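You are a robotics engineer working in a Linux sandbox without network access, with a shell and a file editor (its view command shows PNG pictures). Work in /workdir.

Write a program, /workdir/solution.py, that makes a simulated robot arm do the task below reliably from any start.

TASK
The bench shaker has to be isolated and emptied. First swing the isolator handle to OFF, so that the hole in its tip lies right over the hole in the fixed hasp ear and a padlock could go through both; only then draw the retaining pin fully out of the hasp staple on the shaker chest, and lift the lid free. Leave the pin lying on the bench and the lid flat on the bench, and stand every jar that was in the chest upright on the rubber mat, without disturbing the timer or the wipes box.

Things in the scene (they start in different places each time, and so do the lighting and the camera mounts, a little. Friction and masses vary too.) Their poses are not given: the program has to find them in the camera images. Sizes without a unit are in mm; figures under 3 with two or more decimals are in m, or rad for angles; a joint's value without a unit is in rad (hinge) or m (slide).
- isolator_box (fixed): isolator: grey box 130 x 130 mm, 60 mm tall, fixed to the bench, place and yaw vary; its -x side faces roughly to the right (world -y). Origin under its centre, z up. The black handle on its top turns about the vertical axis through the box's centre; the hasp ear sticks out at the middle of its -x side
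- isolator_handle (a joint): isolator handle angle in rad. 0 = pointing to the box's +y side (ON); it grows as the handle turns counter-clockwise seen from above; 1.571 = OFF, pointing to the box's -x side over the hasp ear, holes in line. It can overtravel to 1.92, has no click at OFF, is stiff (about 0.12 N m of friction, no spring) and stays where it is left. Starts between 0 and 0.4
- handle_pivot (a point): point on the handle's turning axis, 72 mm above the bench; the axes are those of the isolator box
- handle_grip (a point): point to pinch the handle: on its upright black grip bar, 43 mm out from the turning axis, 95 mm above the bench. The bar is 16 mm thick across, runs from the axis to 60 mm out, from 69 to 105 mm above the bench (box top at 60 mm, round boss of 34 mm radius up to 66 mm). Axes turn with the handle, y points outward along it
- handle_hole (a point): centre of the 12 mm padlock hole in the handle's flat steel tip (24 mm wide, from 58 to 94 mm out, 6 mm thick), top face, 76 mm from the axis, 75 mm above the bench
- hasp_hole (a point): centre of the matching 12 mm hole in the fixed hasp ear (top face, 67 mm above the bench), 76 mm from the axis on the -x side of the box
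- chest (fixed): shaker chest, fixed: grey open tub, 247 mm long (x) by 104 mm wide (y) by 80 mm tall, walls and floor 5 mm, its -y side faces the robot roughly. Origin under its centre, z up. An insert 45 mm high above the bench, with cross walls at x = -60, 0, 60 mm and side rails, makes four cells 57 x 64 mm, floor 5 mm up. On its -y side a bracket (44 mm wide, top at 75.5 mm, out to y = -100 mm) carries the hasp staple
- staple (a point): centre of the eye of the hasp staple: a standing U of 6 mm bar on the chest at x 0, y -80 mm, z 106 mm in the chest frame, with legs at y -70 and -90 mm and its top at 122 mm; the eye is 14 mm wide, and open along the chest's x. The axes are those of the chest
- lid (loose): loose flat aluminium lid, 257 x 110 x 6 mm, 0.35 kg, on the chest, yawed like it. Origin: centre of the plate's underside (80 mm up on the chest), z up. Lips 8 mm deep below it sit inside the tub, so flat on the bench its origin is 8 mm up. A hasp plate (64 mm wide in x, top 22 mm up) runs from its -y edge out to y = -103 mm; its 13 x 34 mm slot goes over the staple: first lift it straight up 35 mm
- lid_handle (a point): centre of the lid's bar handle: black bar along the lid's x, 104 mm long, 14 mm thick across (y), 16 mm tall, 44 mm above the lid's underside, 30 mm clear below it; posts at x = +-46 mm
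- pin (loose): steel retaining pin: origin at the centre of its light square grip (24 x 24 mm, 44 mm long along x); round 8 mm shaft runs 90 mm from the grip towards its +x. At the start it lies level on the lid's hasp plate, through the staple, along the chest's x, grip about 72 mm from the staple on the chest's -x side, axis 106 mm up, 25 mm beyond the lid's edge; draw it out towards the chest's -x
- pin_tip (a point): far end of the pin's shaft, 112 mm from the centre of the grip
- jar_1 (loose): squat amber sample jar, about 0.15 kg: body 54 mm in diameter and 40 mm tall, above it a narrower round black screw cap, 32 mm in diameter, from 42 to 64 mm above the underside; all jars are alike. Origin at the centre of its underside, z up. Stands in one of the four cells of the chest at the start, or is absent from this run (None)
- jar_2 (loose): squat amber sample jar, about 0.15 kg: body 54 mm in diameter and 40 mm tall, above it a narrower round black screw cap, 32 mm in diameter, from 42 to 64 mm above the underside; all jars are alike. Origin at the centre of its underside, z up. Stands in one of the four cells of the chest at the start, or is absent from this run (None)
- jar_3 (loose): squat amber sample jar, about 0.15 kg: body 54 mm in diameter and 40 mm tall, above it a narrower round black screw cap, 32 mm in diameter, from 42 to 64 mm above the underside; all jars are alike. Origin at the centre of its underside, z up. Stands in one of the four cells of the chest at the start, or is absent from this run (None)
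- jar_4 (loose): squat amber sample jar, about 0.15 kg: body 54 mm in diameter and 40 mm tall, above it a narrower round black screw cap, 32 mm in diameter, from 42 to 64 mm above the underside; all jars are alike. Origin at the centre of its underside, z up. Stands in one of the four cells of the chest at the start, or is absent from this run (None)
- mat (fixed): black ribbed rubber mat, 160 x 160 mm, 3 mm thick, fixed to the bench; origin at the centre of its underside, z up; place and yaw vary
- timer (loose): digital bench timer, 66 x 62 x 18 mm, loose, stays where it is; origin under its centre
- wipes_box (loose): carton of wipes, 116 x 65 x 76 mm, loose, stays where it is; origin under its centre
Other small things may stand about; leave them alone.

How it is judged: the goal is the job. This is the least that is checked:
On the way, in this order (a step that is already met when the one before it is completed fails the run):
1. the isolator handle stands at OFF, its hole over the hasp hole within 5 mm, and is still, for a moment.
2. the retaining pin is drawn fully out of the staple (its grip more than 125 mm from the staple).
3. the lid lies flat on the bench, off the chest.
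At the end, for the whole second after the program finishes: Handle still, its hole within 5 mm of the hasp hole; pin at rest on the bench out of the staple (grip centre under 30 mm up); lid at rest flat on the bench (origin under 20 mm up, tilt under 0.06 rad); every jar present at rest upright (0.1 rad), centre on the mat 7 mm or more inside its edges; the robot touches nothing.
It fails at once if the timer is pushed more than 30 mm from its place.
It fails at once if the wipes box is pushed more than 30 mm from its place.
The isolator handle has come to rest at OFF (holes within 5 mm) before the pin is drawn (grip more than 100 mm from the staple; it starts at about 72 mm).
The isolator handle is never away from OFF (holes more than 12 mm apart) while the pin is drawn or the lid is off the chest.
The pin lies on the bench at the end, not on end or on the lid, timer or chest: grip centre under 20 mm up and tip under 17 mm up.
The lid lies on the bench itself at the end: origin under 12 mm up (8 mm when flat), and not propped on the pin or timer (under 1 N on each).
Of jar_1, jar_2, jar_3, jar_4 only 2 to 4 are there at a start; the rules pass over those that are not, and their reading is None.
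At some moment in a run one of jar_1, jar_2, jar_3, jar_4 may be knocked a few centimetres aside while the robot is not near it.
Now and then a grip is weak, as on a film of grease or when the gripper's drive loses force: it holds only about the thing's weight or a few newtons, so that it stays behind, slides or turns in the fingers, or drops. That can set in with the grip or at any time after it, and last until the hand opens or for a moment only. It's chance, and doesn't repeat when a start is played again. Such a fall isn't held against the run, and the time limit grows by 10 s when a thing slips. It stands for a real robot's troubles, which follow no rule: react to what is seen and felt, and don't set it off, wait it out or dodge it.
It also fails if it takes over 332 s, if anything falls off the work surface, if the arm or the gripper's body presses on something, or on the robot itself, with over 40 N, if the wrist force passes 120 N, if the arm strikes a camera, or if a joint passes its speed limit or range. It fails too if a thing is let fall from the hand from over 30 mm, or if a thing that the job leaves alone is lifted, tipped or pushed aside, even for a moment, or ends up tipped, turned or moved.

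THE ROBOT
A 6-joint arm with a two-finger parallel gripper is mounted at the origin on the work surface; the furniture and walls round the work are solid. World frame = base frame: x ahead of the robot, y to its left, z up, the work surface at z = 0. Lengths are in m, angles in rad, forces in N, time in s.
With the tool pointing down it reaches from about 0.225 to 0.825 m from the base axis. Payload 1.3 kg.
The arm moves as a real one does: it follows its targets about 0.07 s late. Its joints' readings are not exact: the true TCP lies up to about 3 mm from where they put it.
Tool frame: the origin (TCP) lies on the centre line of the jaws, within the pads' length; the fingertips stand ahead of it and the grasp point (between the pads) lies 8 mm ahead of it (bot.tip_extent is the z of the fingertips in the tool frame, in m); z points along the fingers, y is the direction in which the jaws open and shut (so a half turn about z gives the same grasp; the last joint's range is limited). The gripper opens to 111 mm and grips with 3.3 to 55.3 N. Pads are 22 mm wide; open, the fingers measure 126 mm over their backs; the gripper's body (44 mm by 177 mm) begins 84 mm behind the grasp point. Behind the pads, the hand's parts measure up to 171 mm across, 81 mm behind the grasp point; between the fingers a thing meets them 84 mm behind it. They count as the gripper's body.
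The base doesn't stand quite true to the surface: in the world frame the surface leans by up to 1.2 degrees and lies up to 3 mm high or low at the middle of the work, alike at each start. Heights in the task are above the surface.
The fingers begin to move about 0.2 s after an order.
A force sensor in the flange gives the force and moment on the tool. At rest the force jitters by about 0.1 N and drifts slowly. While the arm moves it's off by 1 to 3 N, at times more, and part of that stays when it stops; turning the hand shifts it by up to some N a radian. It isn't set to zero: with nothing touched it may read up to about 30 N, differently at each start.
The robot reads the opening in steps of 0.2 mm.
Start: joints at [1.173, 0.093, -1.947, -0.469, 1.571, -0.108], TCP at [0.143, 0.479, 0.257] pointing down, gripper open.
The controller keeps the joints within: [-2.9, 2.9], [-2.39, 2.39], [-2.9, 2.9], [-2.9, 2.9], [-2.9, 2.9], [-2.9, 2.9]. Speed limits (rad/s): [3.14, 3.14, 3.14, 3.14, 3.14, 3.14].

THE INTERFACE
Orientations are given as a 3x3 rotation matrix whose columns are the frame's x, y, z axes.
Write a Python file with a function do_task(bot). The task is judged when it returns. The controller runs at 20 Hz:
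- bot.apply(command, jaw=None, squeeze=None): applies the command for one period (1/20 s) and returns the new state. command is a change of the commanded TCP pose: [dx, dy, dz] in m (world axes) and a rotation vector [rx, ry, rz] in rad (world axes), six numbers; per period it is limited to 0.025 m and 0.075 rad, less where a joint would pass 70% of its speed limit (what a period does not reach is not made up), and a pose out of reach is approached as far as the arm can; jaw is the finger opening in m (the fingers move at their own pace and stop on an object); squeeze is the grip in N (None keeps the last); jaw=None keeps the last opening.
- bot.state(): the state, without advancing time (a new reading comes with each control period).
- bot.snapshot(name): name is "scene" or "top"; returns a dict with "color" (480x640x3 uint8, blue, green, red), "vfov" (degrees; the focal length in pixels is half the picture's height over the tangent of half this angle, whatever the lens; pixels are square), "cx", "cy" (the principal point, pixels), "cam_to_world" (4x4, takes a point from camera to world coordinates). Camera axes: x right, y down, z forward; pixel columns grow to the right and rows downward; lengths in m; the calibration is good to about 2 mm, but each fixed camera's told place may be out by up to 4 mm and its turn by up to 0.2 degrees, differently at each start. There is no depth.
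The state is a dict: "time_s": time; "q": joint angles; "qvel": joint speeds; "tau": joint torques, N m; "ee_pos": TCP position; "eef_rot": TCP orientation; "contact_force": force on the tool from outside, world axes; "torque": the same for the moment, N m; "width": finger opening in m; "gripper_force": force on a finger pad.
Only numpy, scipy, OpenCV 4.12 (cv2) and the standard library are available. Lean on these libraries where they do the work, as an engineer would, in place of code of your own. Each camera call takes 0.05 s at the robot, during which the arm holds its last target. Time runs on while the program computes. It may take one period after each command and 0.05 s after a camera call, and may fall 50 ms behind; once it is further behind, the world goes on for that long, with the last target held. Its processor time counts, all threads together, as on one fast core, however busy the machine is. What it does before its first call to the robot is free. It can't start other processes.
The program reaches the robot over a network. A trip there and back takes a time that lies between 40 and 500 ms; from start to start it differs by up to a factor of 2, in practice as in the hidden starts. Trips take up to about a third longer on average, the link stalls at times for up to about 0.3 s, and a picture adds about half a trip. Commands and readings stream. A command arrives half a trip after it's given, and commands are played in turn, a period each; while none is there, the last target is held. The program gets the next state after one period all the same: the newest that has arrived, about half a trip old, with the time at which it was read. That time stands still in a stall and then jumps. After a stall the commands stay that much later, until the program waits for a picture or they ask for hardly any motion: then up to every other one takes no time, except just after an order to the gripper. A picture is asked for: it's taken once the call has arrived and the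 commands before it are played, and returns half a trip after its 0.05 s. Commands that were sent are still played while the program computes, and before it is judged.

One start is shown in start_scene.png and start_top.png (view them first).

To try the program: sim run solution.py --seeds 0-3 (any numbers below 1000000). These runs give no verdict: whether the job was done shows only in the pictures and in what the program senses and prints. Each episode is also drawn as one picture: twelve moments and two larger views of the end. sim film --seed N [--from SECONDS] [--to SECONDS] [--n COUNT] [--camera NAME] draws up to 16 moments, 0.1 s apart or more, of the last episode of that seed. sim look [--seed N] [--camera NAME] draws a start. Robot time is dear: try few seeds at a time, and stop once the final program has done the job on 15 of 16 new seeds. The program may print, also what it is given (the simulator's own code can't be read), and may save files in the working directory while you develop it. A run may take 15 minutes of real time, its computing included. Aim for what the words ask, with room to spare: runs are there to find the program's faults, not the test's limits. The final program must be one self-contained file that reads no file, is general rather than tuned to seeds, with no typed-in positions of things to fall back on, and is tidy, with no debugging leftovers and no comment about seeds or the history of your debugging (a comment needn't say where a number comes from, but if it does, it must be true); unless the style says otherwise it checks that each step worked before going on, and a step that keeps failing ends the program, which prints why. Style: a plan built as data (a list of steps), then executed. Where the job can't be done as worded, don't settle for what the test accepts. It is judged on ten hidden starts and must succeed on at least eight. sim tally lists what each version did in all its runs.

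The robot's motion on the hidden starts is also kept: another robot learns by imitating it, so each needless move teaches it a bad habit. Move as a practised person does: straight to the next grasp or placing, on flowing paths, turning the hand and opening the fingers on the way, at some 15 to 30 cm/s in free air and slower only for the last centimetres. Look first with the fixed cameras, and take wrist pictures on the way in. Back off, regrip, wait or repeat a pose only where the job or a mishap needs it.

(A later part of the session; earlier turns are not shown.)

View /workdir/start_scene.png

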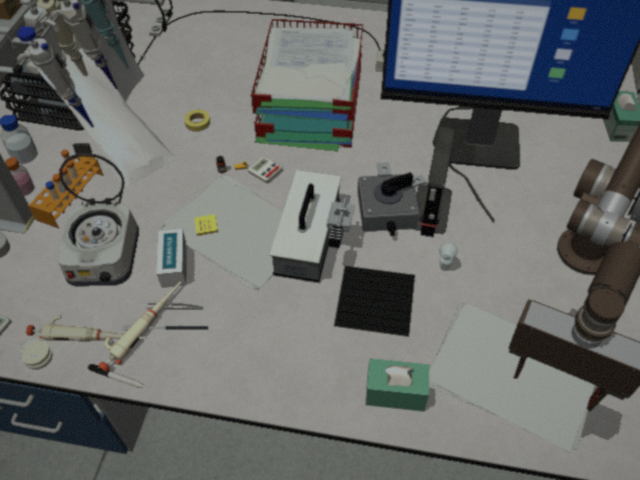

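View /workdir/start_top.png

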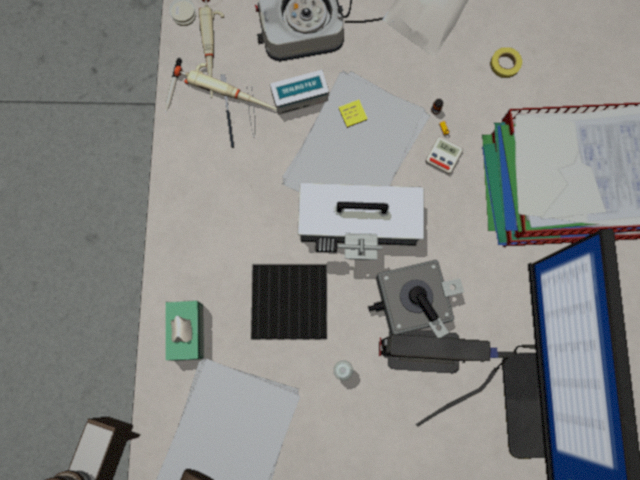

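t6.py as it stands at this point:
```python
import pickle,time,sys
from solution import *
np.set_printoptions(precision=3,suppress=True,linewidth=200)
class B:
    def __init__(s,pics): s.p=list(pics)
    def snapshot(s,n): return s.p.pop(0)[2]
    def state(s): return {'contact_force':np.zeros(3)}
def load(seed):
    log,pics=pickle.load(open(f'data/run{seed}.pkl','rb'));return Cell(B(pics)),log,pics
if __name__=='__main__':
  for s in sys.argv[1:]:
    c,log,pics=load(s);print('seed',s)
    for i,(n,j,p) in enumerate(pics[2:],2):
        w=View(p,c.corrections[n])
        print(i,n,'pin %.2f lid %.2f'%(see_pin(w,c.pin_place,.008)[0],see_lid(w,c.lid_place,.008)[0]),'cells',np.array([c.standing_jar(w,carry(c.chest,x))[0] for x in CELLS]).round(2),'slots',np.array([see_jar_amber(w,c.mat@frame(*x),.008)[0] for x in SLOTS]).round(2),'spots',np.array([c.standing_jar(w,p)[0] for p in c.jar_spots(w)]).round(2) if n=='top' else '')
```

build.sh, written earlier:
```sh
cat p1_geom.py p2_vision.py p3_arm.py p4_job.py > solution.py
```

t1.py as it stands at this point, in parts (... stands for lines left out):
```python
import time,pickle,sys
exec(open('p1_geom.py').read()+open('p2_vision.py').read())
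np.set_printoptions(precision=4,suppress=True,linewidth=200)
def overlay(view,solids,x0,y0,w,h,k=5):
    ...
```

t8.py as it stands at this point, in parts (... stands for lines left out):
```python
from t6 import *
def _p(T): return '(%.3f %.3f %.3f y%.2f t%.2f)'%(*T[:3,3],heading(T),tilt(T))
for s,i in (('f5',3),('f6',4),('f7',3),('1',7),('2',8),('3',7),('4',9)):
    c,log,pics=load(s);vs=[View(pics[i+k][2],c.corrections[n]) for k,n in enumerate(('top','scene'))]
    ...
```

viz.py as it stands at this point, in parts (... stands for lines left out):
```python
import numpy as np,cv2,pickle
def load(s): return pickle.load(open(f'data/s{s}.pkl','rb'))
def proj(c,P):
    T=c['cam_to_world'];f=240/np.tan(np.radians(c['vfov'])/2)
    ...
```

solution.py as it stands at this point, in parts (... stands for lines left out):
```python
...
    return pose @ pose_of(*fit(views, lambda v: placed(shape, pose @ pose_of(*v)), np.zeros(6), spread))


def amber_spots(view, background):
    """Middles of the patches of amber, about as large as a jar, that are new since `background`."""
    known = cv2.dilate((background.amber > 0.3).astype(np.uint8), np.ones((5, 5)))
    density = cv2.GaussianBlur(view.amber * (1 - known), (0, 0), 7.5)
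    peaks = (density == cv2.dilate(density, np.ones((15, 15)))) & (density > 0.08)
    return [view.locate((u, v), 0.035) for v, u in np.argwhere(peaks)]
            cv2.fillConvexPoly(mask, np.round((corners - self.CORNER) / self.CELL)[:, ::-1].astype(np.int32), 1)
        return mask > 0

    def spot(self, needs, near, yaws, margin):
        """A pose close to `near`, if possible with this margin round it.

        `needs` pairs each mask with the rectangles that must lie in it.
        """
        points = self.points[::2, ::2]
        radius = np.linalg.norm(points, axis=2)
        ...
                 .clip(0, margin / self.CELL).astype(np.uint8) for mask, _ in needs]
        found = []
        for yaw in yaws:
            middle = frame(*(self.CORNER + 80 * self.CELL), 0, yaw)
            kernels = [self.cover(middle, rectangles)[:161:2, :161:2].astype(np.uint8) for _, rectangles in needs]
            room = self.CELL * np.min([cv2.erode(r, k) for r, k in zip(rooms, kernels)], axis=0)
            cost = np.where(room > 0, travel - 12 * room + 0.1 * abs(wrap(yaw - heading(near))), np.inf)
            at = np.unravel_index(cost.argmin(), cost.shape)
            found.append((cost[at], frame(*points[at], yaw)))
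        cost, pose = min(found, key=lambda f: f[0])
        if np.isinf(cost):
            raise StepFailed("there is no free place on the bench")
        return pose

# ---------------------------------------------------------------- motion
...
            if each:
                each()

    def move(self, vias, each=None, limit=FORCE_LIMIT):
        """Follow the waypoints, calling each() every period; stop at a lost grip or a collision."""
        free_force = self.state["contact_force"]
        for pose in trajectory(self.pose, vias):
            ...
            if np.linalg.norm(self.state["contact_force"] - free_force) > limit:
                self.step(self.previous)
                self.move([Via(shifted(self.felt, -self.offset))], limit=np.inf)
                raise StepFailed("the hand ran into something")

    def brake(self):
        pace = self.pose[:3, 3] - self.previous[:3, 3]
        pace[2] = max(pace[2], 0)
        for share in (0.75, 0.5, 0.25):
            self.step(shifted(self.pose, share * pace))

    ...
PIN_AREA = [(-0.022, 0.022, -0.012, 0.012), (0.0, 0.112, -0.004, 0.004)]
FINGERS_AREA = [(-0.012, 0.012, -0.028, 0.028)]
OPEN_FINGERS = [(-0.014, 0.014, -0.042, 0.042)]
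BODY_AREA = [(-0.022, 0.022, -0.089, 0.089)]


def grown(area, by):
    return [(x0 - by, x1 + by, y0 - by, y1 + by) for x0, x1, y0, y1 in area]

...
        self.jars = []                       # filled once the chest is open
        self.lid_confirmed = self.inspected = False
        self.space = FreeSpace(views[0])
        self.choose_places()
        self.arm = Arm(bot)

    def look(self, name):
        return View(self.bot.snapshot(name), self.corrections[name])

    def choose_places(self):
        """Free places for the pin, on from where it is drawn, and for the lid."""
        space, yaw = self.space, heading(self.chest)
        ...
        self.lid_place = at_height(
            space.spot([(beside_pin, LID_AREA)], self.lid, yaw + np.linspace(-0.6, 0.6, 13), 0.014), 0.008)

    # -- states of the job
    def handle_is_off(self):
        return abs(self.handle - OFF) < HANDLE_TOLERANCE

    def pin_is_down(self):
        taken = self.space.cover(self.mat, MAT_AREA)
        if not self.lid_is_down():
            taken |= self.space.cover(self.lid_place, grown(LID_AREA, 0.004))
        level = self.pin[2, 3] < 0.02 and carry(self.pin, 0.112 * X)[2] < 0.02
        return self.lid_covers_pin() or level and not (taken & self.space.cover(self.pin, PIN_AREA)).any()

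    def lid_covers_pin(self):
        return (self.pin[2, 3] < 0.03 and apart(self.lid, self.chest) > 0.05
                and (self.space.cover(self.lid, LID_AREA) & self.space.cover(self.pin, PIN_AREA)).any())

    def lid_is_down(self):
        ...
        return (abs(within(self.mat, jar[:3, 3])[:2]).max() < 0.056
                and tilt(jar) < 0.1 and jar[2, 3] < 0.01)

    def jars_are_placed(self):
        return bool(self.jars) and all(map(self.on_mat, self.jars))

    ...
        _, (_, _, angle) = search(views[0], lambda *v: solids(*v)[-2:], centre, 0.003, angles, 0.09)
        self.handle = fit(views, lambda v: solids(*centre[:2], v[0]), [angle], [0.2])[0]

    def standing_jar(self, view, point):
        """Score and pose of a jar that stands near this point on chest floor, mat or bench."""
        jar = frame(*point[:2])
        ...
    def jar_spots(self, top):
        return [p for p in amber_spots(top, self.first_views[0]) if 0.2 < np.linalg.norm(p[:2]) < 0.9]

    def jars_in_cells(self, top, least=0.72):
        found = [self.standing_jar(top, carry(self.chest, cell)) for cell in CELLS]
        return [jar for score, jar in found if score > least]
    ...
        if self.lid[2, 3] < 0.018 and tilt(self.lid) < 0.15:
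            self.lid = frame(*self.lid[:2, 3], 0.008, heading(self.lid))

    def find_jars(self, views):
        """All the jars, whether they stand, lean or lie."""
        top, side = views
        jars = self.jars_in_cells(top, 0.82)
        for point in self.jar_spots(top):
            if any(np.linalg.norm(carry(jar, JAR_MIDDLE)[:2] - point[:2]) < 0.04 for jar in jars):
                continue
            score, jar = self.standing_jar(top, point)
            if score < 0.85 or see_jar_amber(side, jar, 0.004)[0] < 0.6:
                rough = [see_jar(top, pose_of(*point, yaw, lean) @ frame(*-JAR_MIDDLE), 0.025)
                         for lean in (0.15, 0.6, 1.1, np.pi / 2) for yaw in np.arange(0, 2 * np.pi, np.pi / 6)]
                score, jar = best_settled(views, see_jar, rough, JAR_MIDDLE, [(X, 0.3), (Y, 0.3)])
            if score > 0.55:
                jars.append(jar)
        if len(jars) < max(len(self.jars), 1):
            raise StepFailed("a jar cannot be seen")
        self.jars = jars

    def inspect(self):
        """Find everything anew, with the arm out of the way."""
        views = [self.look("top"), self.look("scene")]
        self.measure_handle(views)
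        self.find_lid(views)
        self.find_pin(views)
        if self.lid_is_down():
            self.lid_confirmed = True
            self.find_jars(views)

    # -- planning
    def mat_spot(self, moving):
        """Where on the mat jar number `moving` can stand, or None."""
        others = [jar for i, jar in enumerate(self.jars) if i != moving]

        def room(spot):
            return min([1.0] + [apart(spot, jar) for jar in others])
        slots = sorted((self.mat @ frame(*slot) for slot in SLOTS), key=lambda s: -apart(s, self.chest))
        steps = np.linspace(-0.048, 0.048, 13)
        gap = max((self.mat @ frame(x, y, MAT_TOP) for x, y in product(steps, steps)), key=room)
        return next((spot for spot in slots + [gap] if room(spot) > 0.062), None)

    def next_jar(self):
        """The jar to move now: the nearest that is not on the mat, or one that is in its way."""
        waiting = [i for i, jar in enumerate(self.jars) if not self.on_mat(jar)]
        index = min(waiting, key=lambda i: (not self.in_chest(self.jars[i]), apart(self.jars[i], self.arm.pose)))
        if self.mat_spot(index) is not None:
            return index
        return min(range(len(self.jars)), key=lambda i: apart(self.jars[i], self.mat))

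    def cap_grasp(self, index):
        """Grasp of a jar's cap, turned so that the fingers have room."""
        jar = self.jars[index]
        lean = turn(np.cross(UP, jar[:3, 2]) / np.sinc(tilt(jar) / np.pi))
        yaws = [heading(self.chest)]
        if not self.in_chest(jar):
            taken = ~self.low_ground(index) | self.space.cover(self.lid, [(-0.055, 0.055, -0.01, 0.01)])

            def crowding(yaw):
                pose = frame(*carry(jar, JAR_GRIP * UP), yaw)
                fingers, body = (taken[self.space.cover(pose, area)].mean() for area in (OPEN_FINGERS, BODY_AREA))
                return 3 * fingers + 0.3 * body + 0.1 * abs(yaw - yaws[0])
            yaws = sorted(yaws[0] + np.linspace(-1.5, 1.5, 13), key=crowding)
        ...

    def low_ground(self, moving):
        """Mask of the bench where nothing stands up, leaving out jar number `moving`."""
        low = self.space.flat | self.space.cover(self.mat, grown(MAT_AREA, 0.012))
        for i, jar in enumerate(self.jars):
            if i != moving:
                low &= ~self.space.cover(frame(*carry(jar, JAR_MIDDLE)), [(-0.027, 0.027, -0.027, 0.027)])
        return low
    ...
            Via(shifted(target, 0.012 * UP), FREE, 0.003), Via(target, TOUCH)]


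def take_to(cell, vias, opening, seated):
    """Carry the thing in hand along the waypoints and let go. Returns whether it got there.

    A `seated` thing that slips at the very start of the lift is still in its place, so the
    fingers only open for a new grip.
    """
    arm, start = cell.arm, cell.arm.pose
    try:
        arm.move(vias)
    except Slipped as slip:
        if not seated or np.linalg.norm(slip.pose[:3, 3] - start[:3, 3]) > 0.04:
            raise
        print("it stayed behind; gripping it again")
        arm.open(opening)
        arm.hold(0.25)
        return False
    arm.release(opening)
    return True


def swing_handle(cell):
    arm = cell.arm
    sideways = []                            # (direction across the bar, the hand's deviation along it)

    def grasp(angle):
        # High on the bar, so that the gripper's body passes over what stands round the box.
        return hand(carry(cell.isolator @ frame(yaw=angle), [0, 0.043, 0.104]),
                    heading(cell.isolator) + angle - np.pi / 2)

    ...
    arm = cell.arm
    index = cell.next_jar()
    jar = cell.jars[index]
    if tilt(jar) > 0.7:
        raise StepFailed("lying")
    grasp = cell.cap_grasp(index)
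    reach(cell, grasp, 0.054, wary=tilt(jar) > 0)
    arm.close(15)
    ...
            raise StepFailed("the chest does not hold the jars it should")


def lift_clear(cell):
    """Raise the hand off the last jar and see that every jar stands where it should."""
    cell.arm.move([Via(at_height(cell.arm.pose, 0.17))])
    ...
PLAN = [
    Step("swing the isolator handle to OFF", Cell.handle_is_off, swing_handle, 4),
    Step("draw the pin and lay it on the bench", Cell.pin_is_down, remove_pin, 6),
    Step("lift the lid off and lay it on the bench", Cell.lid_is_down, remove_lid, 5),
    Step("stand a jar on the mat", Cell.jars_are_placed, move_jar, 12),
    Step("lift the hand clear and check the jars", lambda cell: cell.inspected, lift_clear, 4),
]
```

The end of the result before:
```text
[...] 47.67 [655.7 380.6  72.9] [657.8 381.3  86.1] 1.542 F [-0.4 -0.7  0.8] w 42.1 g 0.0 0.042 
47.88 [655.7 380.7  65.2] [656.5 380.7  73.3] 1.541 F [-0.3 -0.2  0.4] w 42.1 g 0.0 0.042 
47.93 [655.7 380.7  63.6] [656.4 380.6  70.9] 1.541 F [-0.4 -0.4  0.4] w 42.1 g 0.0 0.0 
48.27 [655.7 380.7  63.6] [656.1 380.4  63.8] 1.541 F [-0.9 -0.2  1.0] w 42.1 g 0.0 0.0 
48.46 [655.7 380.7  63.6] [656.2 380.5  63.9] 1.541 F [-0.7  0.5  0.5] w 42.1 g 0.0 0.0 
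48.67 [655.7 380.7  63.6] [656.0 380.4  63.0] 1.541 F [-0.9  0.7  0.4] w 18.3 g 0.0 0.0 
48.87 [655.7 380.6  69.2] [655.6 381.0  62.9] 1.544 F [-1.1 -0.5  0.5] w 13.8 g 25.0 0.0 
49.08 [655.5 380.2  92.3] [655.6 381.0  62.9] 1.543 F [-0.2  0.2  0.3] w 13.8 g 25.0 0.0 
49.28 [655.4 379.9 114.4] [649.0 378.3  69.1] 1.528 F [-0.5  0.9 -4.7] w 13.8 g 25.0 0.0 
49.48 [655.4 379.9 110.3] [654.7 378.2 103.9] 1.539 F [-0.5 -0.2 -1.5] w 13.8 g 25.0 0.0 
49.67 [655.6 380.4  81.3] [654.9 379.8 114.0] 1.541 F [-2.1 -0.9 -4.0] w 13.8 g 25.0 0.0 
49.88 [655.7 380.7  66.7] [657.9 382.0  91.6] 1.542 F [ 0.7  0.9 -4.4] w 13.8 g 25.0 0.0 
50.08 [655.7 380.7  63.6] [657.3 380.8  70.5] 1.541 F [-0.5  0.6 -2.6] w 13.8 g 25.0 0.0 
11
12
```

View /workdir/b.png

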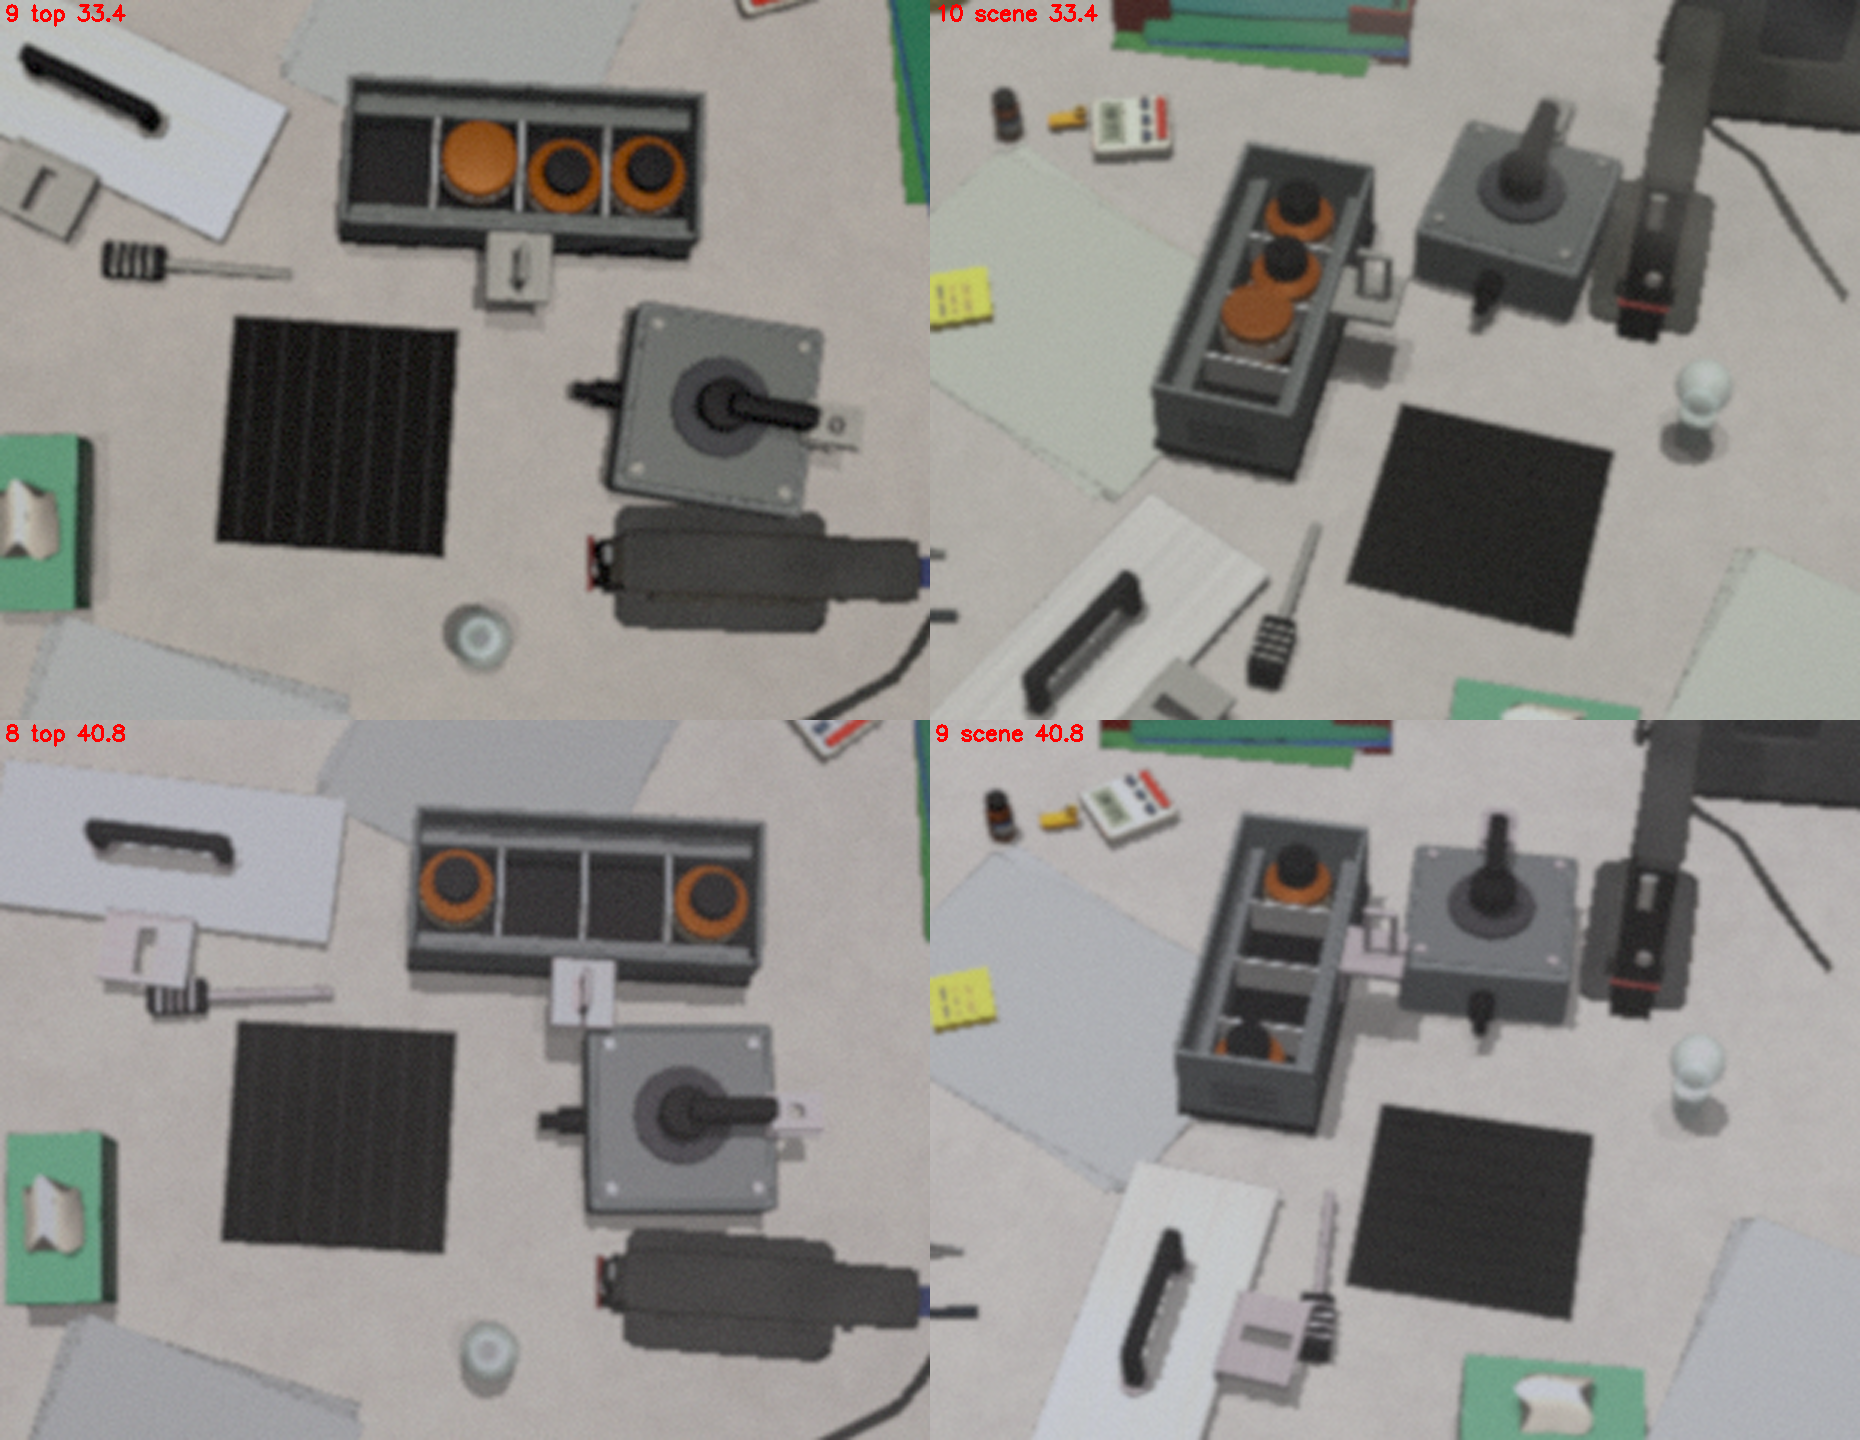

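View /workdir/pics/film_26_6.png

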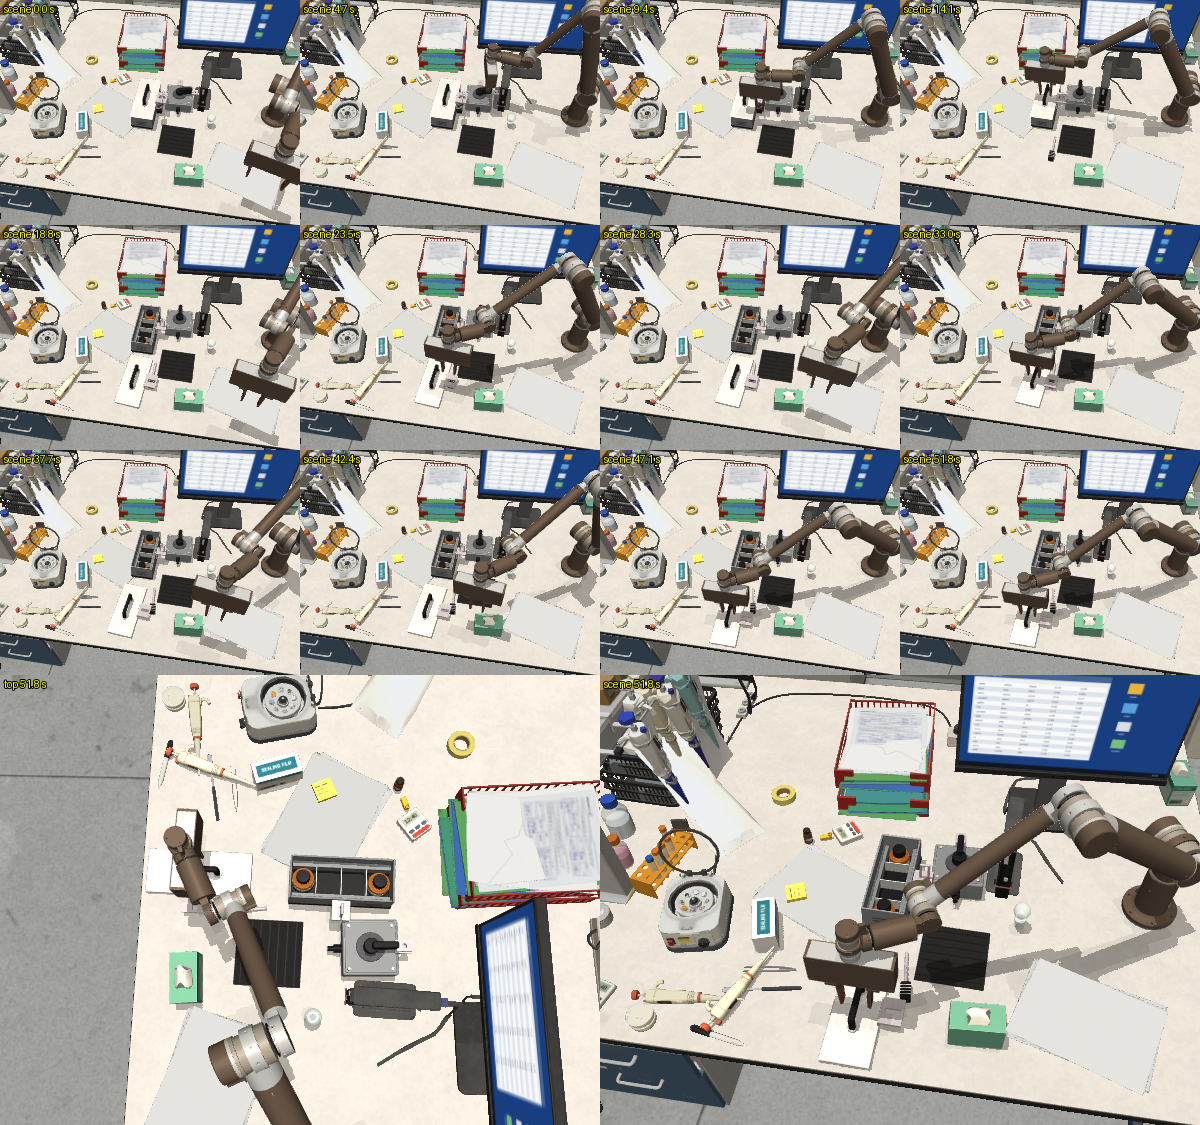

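```bash
cd /workdir; (cat solution.py; cat <<'E'
def do_task(bot):
    cell=Cell(bot);arm=cell.arm
    g=hand(carry(cell.isolator @ frame(yaw=cell.handle), [0, 0.043, 0.104]),heading(cell.isolator) + cell.handle - np.pi / 2)
    reach(cell,g,0.048,0.24);arm.hold(0.5);f0=arm.state['contact_force'];arm.close(10);arm.confirm_grip(0.016);arm.held=None
    F=[]
    arm.move([Via(shifted(g,0.016*UP),0.01)],each=lambda:F.append(round(float(arm.state['contact_force'][2]-f0[2]),1)),limit=60);print(F)
    arm.open(0.05);arm.hold(0.3)
E
) > fr.py; sim run fr.py --seeds 0-1 | grep -v picture
python3 - <<'E'
t=open('p2_vision.py').read()
t=t.replace("def spot(self, needs, near, yaws, margin):","def spot(self, needs, near, yaws, margin, backwards=False):")
t=t.replace('''must lie in it.
''','''must lie in it. With `backwards`, the
        pose's -x side may not face the robot. Returns None if there is no such pose.
''')
t=t.replace("80 * self.CELL","120 * self.CELL").replace("[:161:2, :161:2]","[:241:2, :241:2]")
t=t.replace('''            cost = np.where(room > 0,''','''            if backwards:
                room[points @ middle[:3, 0] > 0.15 * radius] = 0
            cost = np.where(room > 0,''')
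t=t.replace('''        if np.isinf(cost):
            raise StepFailed("there is no free place on the bench")
        return pose''','''        return pose if np.isfinite(cost) else None''')
open('p2_vision.py','w').write(t)

t=open('p4_job.py').read()
t=t.replace("        self.choose_places()\n",'''        self.pin_place = self.choose_pin_place()
        self.lid_place = self.pin_place is not None and self.choose_lid_place(self.pin_place)
''')
a=t.index("    def choose_places");b=t.index("    # -- states")
t=t[:a]+t[b:]
t=t.replace('''        self.pin_place = self.choose_pin_place()
        self.lid_place = self.pin_place is not None and self.choose_lid_place(self.pin_place)
''','''        self.pin_place = self.choose_pin_place()
        self.lid_place = self.choose_lid_place(self.pin_place)
        if self.lid_place is None:
            raise StepFailed("there is no free place for the lid")
''')
t=t.replace('''    # -- planning
''','''    # -- planning
    def choose_pin_place(self):
        """A free place for the pin, straight on from where it is drawn."""
        space = self.space
        low = space.bare | space.cover(self.mat, grown(MAT_AREA, 0.015))
        place = space.spot([(space.bare, PIN_AREA + FINGERS_AREA), (low, BODY_AREA)], self.pin @ frame(-0.2),
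                           heading(self.chest) + np.linspace(-0.3, 0.3, 7), 0.004)
        if place is None:
            raise StepFailed("there is no free place for the pin")
        return at_height(place, 0.012)

    def choose_lid_place(self, pin):
        """A free place for the lid with the pin lying at this pose, or None."""
        free = self.space.bare & ~self.space.cover(pin, grown(PIN_AREA, 0.006))
        place = self.space.spot([(free, LID_AREA)], self.chest,
                                heading(self.chest) + np.linspace(-0.6, 0.6, 13), 0.014)
        return None if place is None else at_height(place, 0.008)

    def choose_righting_place(self, index):
        """A place for fallen jar number `index`, with room on its -x side for the leaning hand."""
        space = self.space
        low = self.low_ground(index)
        ground = (low & space.bare & ~space.cover(self.lid, LID_AREA)
                  & ~space.cover(self.pin, grown(PIN_AREA, 0.005)))
        place = space.spot([(ground, RIGHTING_AREA), (low, LEANING_HAND_AREA)], self.mat,
                           np.arange(0, 2 * np.pi, np.pi / 12), 0.012, backwards=True)
        if place is None:
            raise StepFailed("there is no room to stand the fallen jar up")
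        return place

''')
t=t.replace("BODY_AREA = [(-0.022, 0.022, -0.089, 0.089)]\n","BODY_AREA = [(-0.022, 0.022, -0.089, 0.089)]\nRIGHTING_AREA = [(-0.03, 0.035, -0.035, 0.035)]\nLEANING_HAND_AREA = [(-0.06, 0.03, -0.045, 0.045), (-0.13, -0.06, -0.09, 0.09), (-0.19, -0.13, -0.04, 0.04)]\n")
t=t.replace('''taken = ~self.low_ground(index) | self.space.cover(self.lid, [(-0.055, 0.055, -0.01, 0.01)])''','taken = ~self.low_ground(index)')
t=t.replace('''grown(MAT_AREA, 0.012))
        for i''','''grown(MAT_AREA, 0.012))
        low &= ~self.space.cover(self.lid, [(-0.055, 0.055, -0.01, 0.01)])
        for i''')
t=t.replace('''        self.find_pin(views)
        if self.lid_is_down():
            self.lid_confirmed = True
            self.find_jars(views)
''','''        self.find_pin(views)
        if self.lid_is_down():
            self.lid_confirmed = True
            self.find_jars(views)
        elif self.pin_is_in_lid_place():
            place = self.choose_lid_place(self.pin)
            self.lid_place = self.choose_lid_place(self.pin_place) if place is None else place
''')
a=t.index("    def pin_is_down");b=t.index("    def lid_covers_pin")
t=t[:a]+'''    def pin_is_down(self):
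        level = self.pin[2, 3] < 0.02 and carry(self.pin, 0.112 * X)[2] < 0.02
        in_the_way = (self.space.overlap(self.pin, PIN_AREA, self.mat, MAT_AREA)
                      or not self.lid_is_down() and self.pin_is_in_lid_place())
        return level and not in_the_way or self.lid_hides_pin

    def pin_is_in_lid_place(self):
        return self.space.overlap(self.pin, grown(PIN_AREA, 0.003), self.lid_place, LID_AREA)

'''+t[b:]
t=t.replace("and (self.space.cover(self.lid, LID_AREA) & self.space.cover(self.pin, PIN_AREA)).any())","and self.space.overlap(self.pin, PIN_AREA, self.lid, LID_AREA))")
t=t.replace("or self.lid_hides_pin","or self.lid_covers_pin()")
t=t.replace('''    def jars_are_placed''','''    def no_jar_has_fallen(self):
        return all(tilt(jar) < 0.7 for jar in self.jars)

    def jars_are_placed''')
t=t.replace('''    if tilt(jar) > 0.7:
        raise StepFailed("lying")
''','')
a=t.index("    def find_jars");b=t.index("    def inspect")
t=t[:a]+'''    def find_jars(self, views):
        """All the jars, whether they stand, lean or lie."""
        top, side = views
        jars = self.jars_in_cells(top, 0.82)
        for point in self.jar_spots(top, jars):
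            if any(np.linalg.norm(carry(jar, JAR_MIDDLE)[:2] - point[:2]) < 0.04 for jar in jars):
                continue
            score, jar = self.standing_jar(top, point)
            if score < 0.82 or see_jar_amber(side, jar, 0.004)[0] < 0.6:
                attitudes = [(0, 0), (0, np.pi), *product(np.arange(0, 2 * np.pi, np.pi / 6), (0.6, 1.1, 1.57, 2.2))]
                rough = [see_jar(top, pose_of(*point, *attitude) @ frame(*-JAR_MIDDLE), 0.025)
                         for attitude in attitudes]
                score, jar = best_settled(views, see_jar, rough, JAR_MIDDLE, [(X, 0.3), (Y, 0.3)])
                jar = self.resting(jar)
            if score > 0.55:
                jars.append(jar)
        if len(jars) < max(len(self.jars), 1):
            raise StepFailed("a jar cannot be seen")
        self.jars = jars

    def resting(self, jar):
        """The exact upright, lying or upturned pose, if the jar is close to one."""
        middle = carry(jar, JAR_MIDDLE)
        ground = self.ground_height(middle)
        for lean, height in ((0.0, 0.024), (np.pi / 2, 0.027), (np.pi, 0.04)):
            if abs(tilt(jar) - lean) < 0.25 and abs(middle[2] - ground - height) < 0.012:
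                yaw = np.arctan2(jar[1, 2], jar[0, 2]) if lean == np.pi / 2 else heading(self.chest)
                return pose_of(*middle[:2], ground + height, yaw, lean) @ frame(*-JAR_MIDDLE)
        return jar

'''+t[b:]
a=t.index("    def standing_jar");b=t.index("    def jars_in_cells")
t=t[:a]+'''    def ground_height(self, point):
        """Height of the chest's floor, the mat or the bench under this point."""
        if self.in_chest(frame(*point[:2])):
            return CELLS[0][2]
        return MAT_TOP if abs(within(self.mat, point)[:2]).max() < 0.08 else 0.0

    def standing_jar(self, view, point):
        """Score and pose of a jar that stands near this point."""
        return see_jar_amber(view, frame(*point[:2], self.ground_height(point)), 0.012)

    def jar_spots(self, top, known=()):
        """Places within reach that show the amber of a jar other than the known ones."""
        spots = amber_spots(top, self.first_views[0], [s for jar in known for s in placed(JAR, jar)])
        return [point for point in spots if 0.2 < np.linalg.norm(point[:2]) < 0.9]

'''+t[b:]

a=t.index("def take_to");b=t.index("def swing_handle")
t=t[:a]+'''def take_to(cell, vias, opening, seated):
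    """Carry the thing in hand along the waypoints and let go. Returns whether it got there.

    If the grip on a `seated` thing fades or slips while the hand still rises straight up, the
    thing is put back or has stayed in its place, and the fingers just open for a new grip.
    """
    arm, start = cell.arm, cell.arm.pose

    def fading():
        return (seated and apart(arm.pose, start) < 0.001
                and arm.state["gripper_force"] < 0.75 * arm.squeeze)
    try:
        if arm.move(vias, until=fading):
            arm.release(opening)
            return True
        arm.hold(0.3)
        arm.move([Via(shifted(start, 0.02 * UP), NEAR, 0.002), Via(start, TOUCH)])
    except Slipped as slip:
        if not seated or apart(slip.pose, start) > 0.01 or slip.pose[2, 3] > start[2, 3] + 0.045:
            raise
    print("the grip did not hold; gripping again")
    arm.open(opening)
    arm.hold(0.25)
    return False


'''+t[b:]
t=t.replace("def lift_clear(cell):",'''def right_jar(cell):
    """Take a fallen jar by its body and lean the hand over, so that the jar rocks onto its base.

    An upturned jar comes to lie on its side, and is stood up by the next round.
    """
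    arm = cell.arm
    index = max(range(len(cell.jars)), key=lambda i: tilt(cell.jars[i]))
    jar = cell.jars[index]
    place = cell.choose_righting_place(index)
    upturned = tilt(jar) > 2.8
    point = carry(jar, (0.01 if upturned else 0.02) * UP)
    capwards = heading(cell.chest) + np.pi if upturned else np.arctan2(jar[1, 2], jar[0, 2])
    upright = frame(*point, capwards)
    middle = np.arctan2(point[1], point[0]) + wrap(heading(place) - capwards) / -2
    grasp = hand(point, middle + wrap(capwards - middle, np.pi))
    level = frame(*place[:2, 3], 0.16, heading(place)) @ np.linalg.inv(upright)
    leaning = place @ turn(-min(tilt(jar), 1.1) * Y) @ np.linalg.inv(upright)
    lowest = min(end[:, 2].min() for solid in placed(JAR, leaning @ jar) for end in solid[:2])
    target = shifted(leaning @ grasp, (0.002 - lowest) * UP)

    reach(cell, grasp, 0.072, wary=True)
    arm.close(30)
    arm.confirm_grip(0.054)
    arm.move([Via(shifted(grasp, 0.03 * UP), NEAR, 0.002), Via(at_height(grasp, 0.17)), Via(level @ grasp)])
    arm.move([Via(shifted(target, 0.08 * UP), 0.2, 0.02), Via(shifted(target, 0.015 * UP), NEAR, 0.003),
              Via(target, TOUCH)])
    arm.release(0.076)
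    arm.hold(0.7)
    withdraw(cell)


def lift_clear(cell):''')
t=t.replace('''    Step("stand a jar on the mat"''','''    Step("right a jar that has fallen over", Cell.no_jar_has_fallen, right_jar, 5),
    Step("stand a jar on the mat"''')
t=t.replace("Cell.lid_is_down, remove_lid, 5","Cell.lid_is_down, remove_lid, 6")
open('p4_job.py','w').write(t)

t=open('p2_vision.py').read()
t=t.replace('''def amber_spots(view, background):
    """Middles of the patches of amber, about as large as a jar, that are new since `background`."""
    known = cv2.dilate((background.amber > 0.3).astype(np.uint8), np.ones((5, 5)))
''','''def amber_spots(view, background, solids):
    """Middles of the large patches of amber that neither `background` nor the solids account for."""
    known = (background.amber > 0.3).astype(np.uint8)
    for solid in solids:
        outline = cv2.convexHull(np.round(view.project(np.vstack(solid[:2]))).astype(np.int32))
        cv2.fillConvexPoly(known, outline, 1)
    known = cv2.dilate(known, np.ones((5, 5)))
''')
t=t.replace("    def spot(self",'''    def overlap(self, pose, rectangles, other_pose, other_rectangles):
        return (self.cover(pose, rectangles) & self.cover(other_pose, other_rectangles)).any()

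    def spot(self''')
open('p2_vision.py','w').write(t)

t=open('p3_arm.py').read()
t=t.replace("def move(self, vias, each=None, limit=FORCE_LIMIT):","def move(self, vias, each=None, until=None, limit=FORCE_LIMIT):")
t=t.replace('''"""Follow the waypoints, calling each() every period; stop at a lost grip or a collision."""''','''"""Follow the waypoints, calling each() every period. Returns False if until() stopped it.

        A lost grip or a collision stops the arm and fails the step.
        """''')
t=t.replace('''ran into something")
''','''ran into something")
            if until and until():
                self.brake()
                return False
        return True
''')
open('p3_arm.py','w').write(t)
E
sh build.sh
cat > t9.py <<'E'
from t6 import *
def _p(T): return '(%.3f %.3f %.3f y%.2f t%.2f)'%(*T[:3,3],heading(T),tilt(T))
c,log,pics=load('g7');vs=[View(pics[9+k][2],c.corrections[n]) for k,n in enumerate(('top','scene'))]
t=time.process_time();c.find_jars(vs);print(time.process_time()-t,[_p(np.linalg.inv(c.chest)@j) for j in c.jars])
class B:
    def __init__(s,d): s.d=d
    def snapshot(s,n): return s.d[n][0]
    def state(s): return s.d['state']
ims=[]
for s in range(16):
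    c=Cell(B(pickle.load(open(f'data/s{s}.pkl','rb'))));c.lid=c.lid_place;c.pin=c.pin_place;c.jars=[c.mat@frame(*x) for x in SLOTS]
    sp=c.space;v=c.first_views[0];im=v.sample(v.project(sp.points),v.color);im[~c.low_ground(2)]//=2
    try:
        t=time.process_time();P=c.choose_righting_place(2);print(s,_p(P),time.process_time()-t);im[sp.cover(P,LEANING_HAND_AREA)]=(255,0,0);im[sp.cover(P,RIGHTING_AREA)]=(0,0,255)
    except StepFailed as e: print(s,e)
    ims.append(im[::-1,::-1])
cv2.imwrite('a.png',np.vstack([np.hstack(ims[i*4:i*4+4]) for i in range(4)]))
E
OMP_NUM_THREADS=1 python3 t9.py
```

View /workdir/a.png

```text
seed 0: ran (9.19 s, 0.5 s of it while the program computed)
  peaks (forces smoothed over 0.04 s; joint_speed as a share of its limit): {'wrist_N': 16.9, 'joint_speed': 0.34}
  printed:
    [1.2, 1.0, -0.0, 0.8, 0.7, 0.4, 0.2, 0.3, 0.1, 0.4, 0.3, -0.7, -5.8, -7.8, -10.4, -11.7, -11.9, -12.4, -12.4, -12.6, -13.0, -12.8, -13.2, -13.4, -13.3, -13.4, -13.7, -13.8, -14.4, -14.2, -13.6, -14.0, -14.6, -14.6, -14.4, -14.0, -14.3, -14.9, -14.9, -14.8]
seed 1: ran (9.17 s, 0.53 s of it while the program computed)
  peaks (forces smoothed over 0.04 s; joint_speed as a share of its limit): {'wrist_N': 19.19, 'joint_speed': 0.31}
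  printed:
    [-0.4, -0.7, -0.4, -0.4, -0.6, -0.5, -0.6, -0.5, -0.4, -0.5, -0.6, -1.9, -6.5, -8.6, -10.4, -11.7, -13.3, -13.1, -13.9, -14.0, -13.8, -14.5, -14.3, -14.5, -14.9, -14.9, -14.8, -15.3, -15.7, -15.5, -15.8, -15.8, -15.7, -15.8, -15.7, -16.6, -16.5, -16.5, -16.1, -16.2]
2 run
1.302774311 ['(0.030 -0.002 0.005 y1.64 t0.00)', '(0.090 0.002 0.005 y1.64 t0.00)', '(-0.032 -0.002 0.075 y-2.07 t2.42)']
0 (0.316 0.162 0.000 y-1.31 t0.00) 0.11264938400000002
1 (0.236 0.154 0.000 y-1.83 t0.00) 0.1159895849999999
2 (0.516 0.466 0.000 y2.36 t0.00) 0.11941180600000001
3 (0.304 0.162 0.000 y-1.05 t0.00) 0.11822164499999932
4 (0.516 0.358 0.000 y2.62 t0.00) 0.11861259600000018
5 (0.508 0.354 0.000 y-2.36 t0.00) 0.12322846799999976
6 there is no room to stand the fallen jar up
7 (0.244 0.146 0.000 y-1.57 t0.00) 0.12196287700000052
8 there is no room to stand the fallen jar up
9 (0.240 0.150 0.000 y-1.57 t0.00) 0.11653616499999941
10 (0.500 0.354 0.000 y-2.36 t0.00) 0.11493095500000017
11 (0.512 0.374 0.000 y-2.62 t0.00) 0.12558853800000058
12 (0.240 0.146 0.000 y-1.57 t0.00) 0.1130778930000016
13 (0.500 0.346 0.000 y-2.36 t0.00) 0.11368860299999994
14 there is no room to stand the fallen jar up
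15 (0.516 0.350 0.000 y-2.36 t0.00) 0.10833098200000002
```

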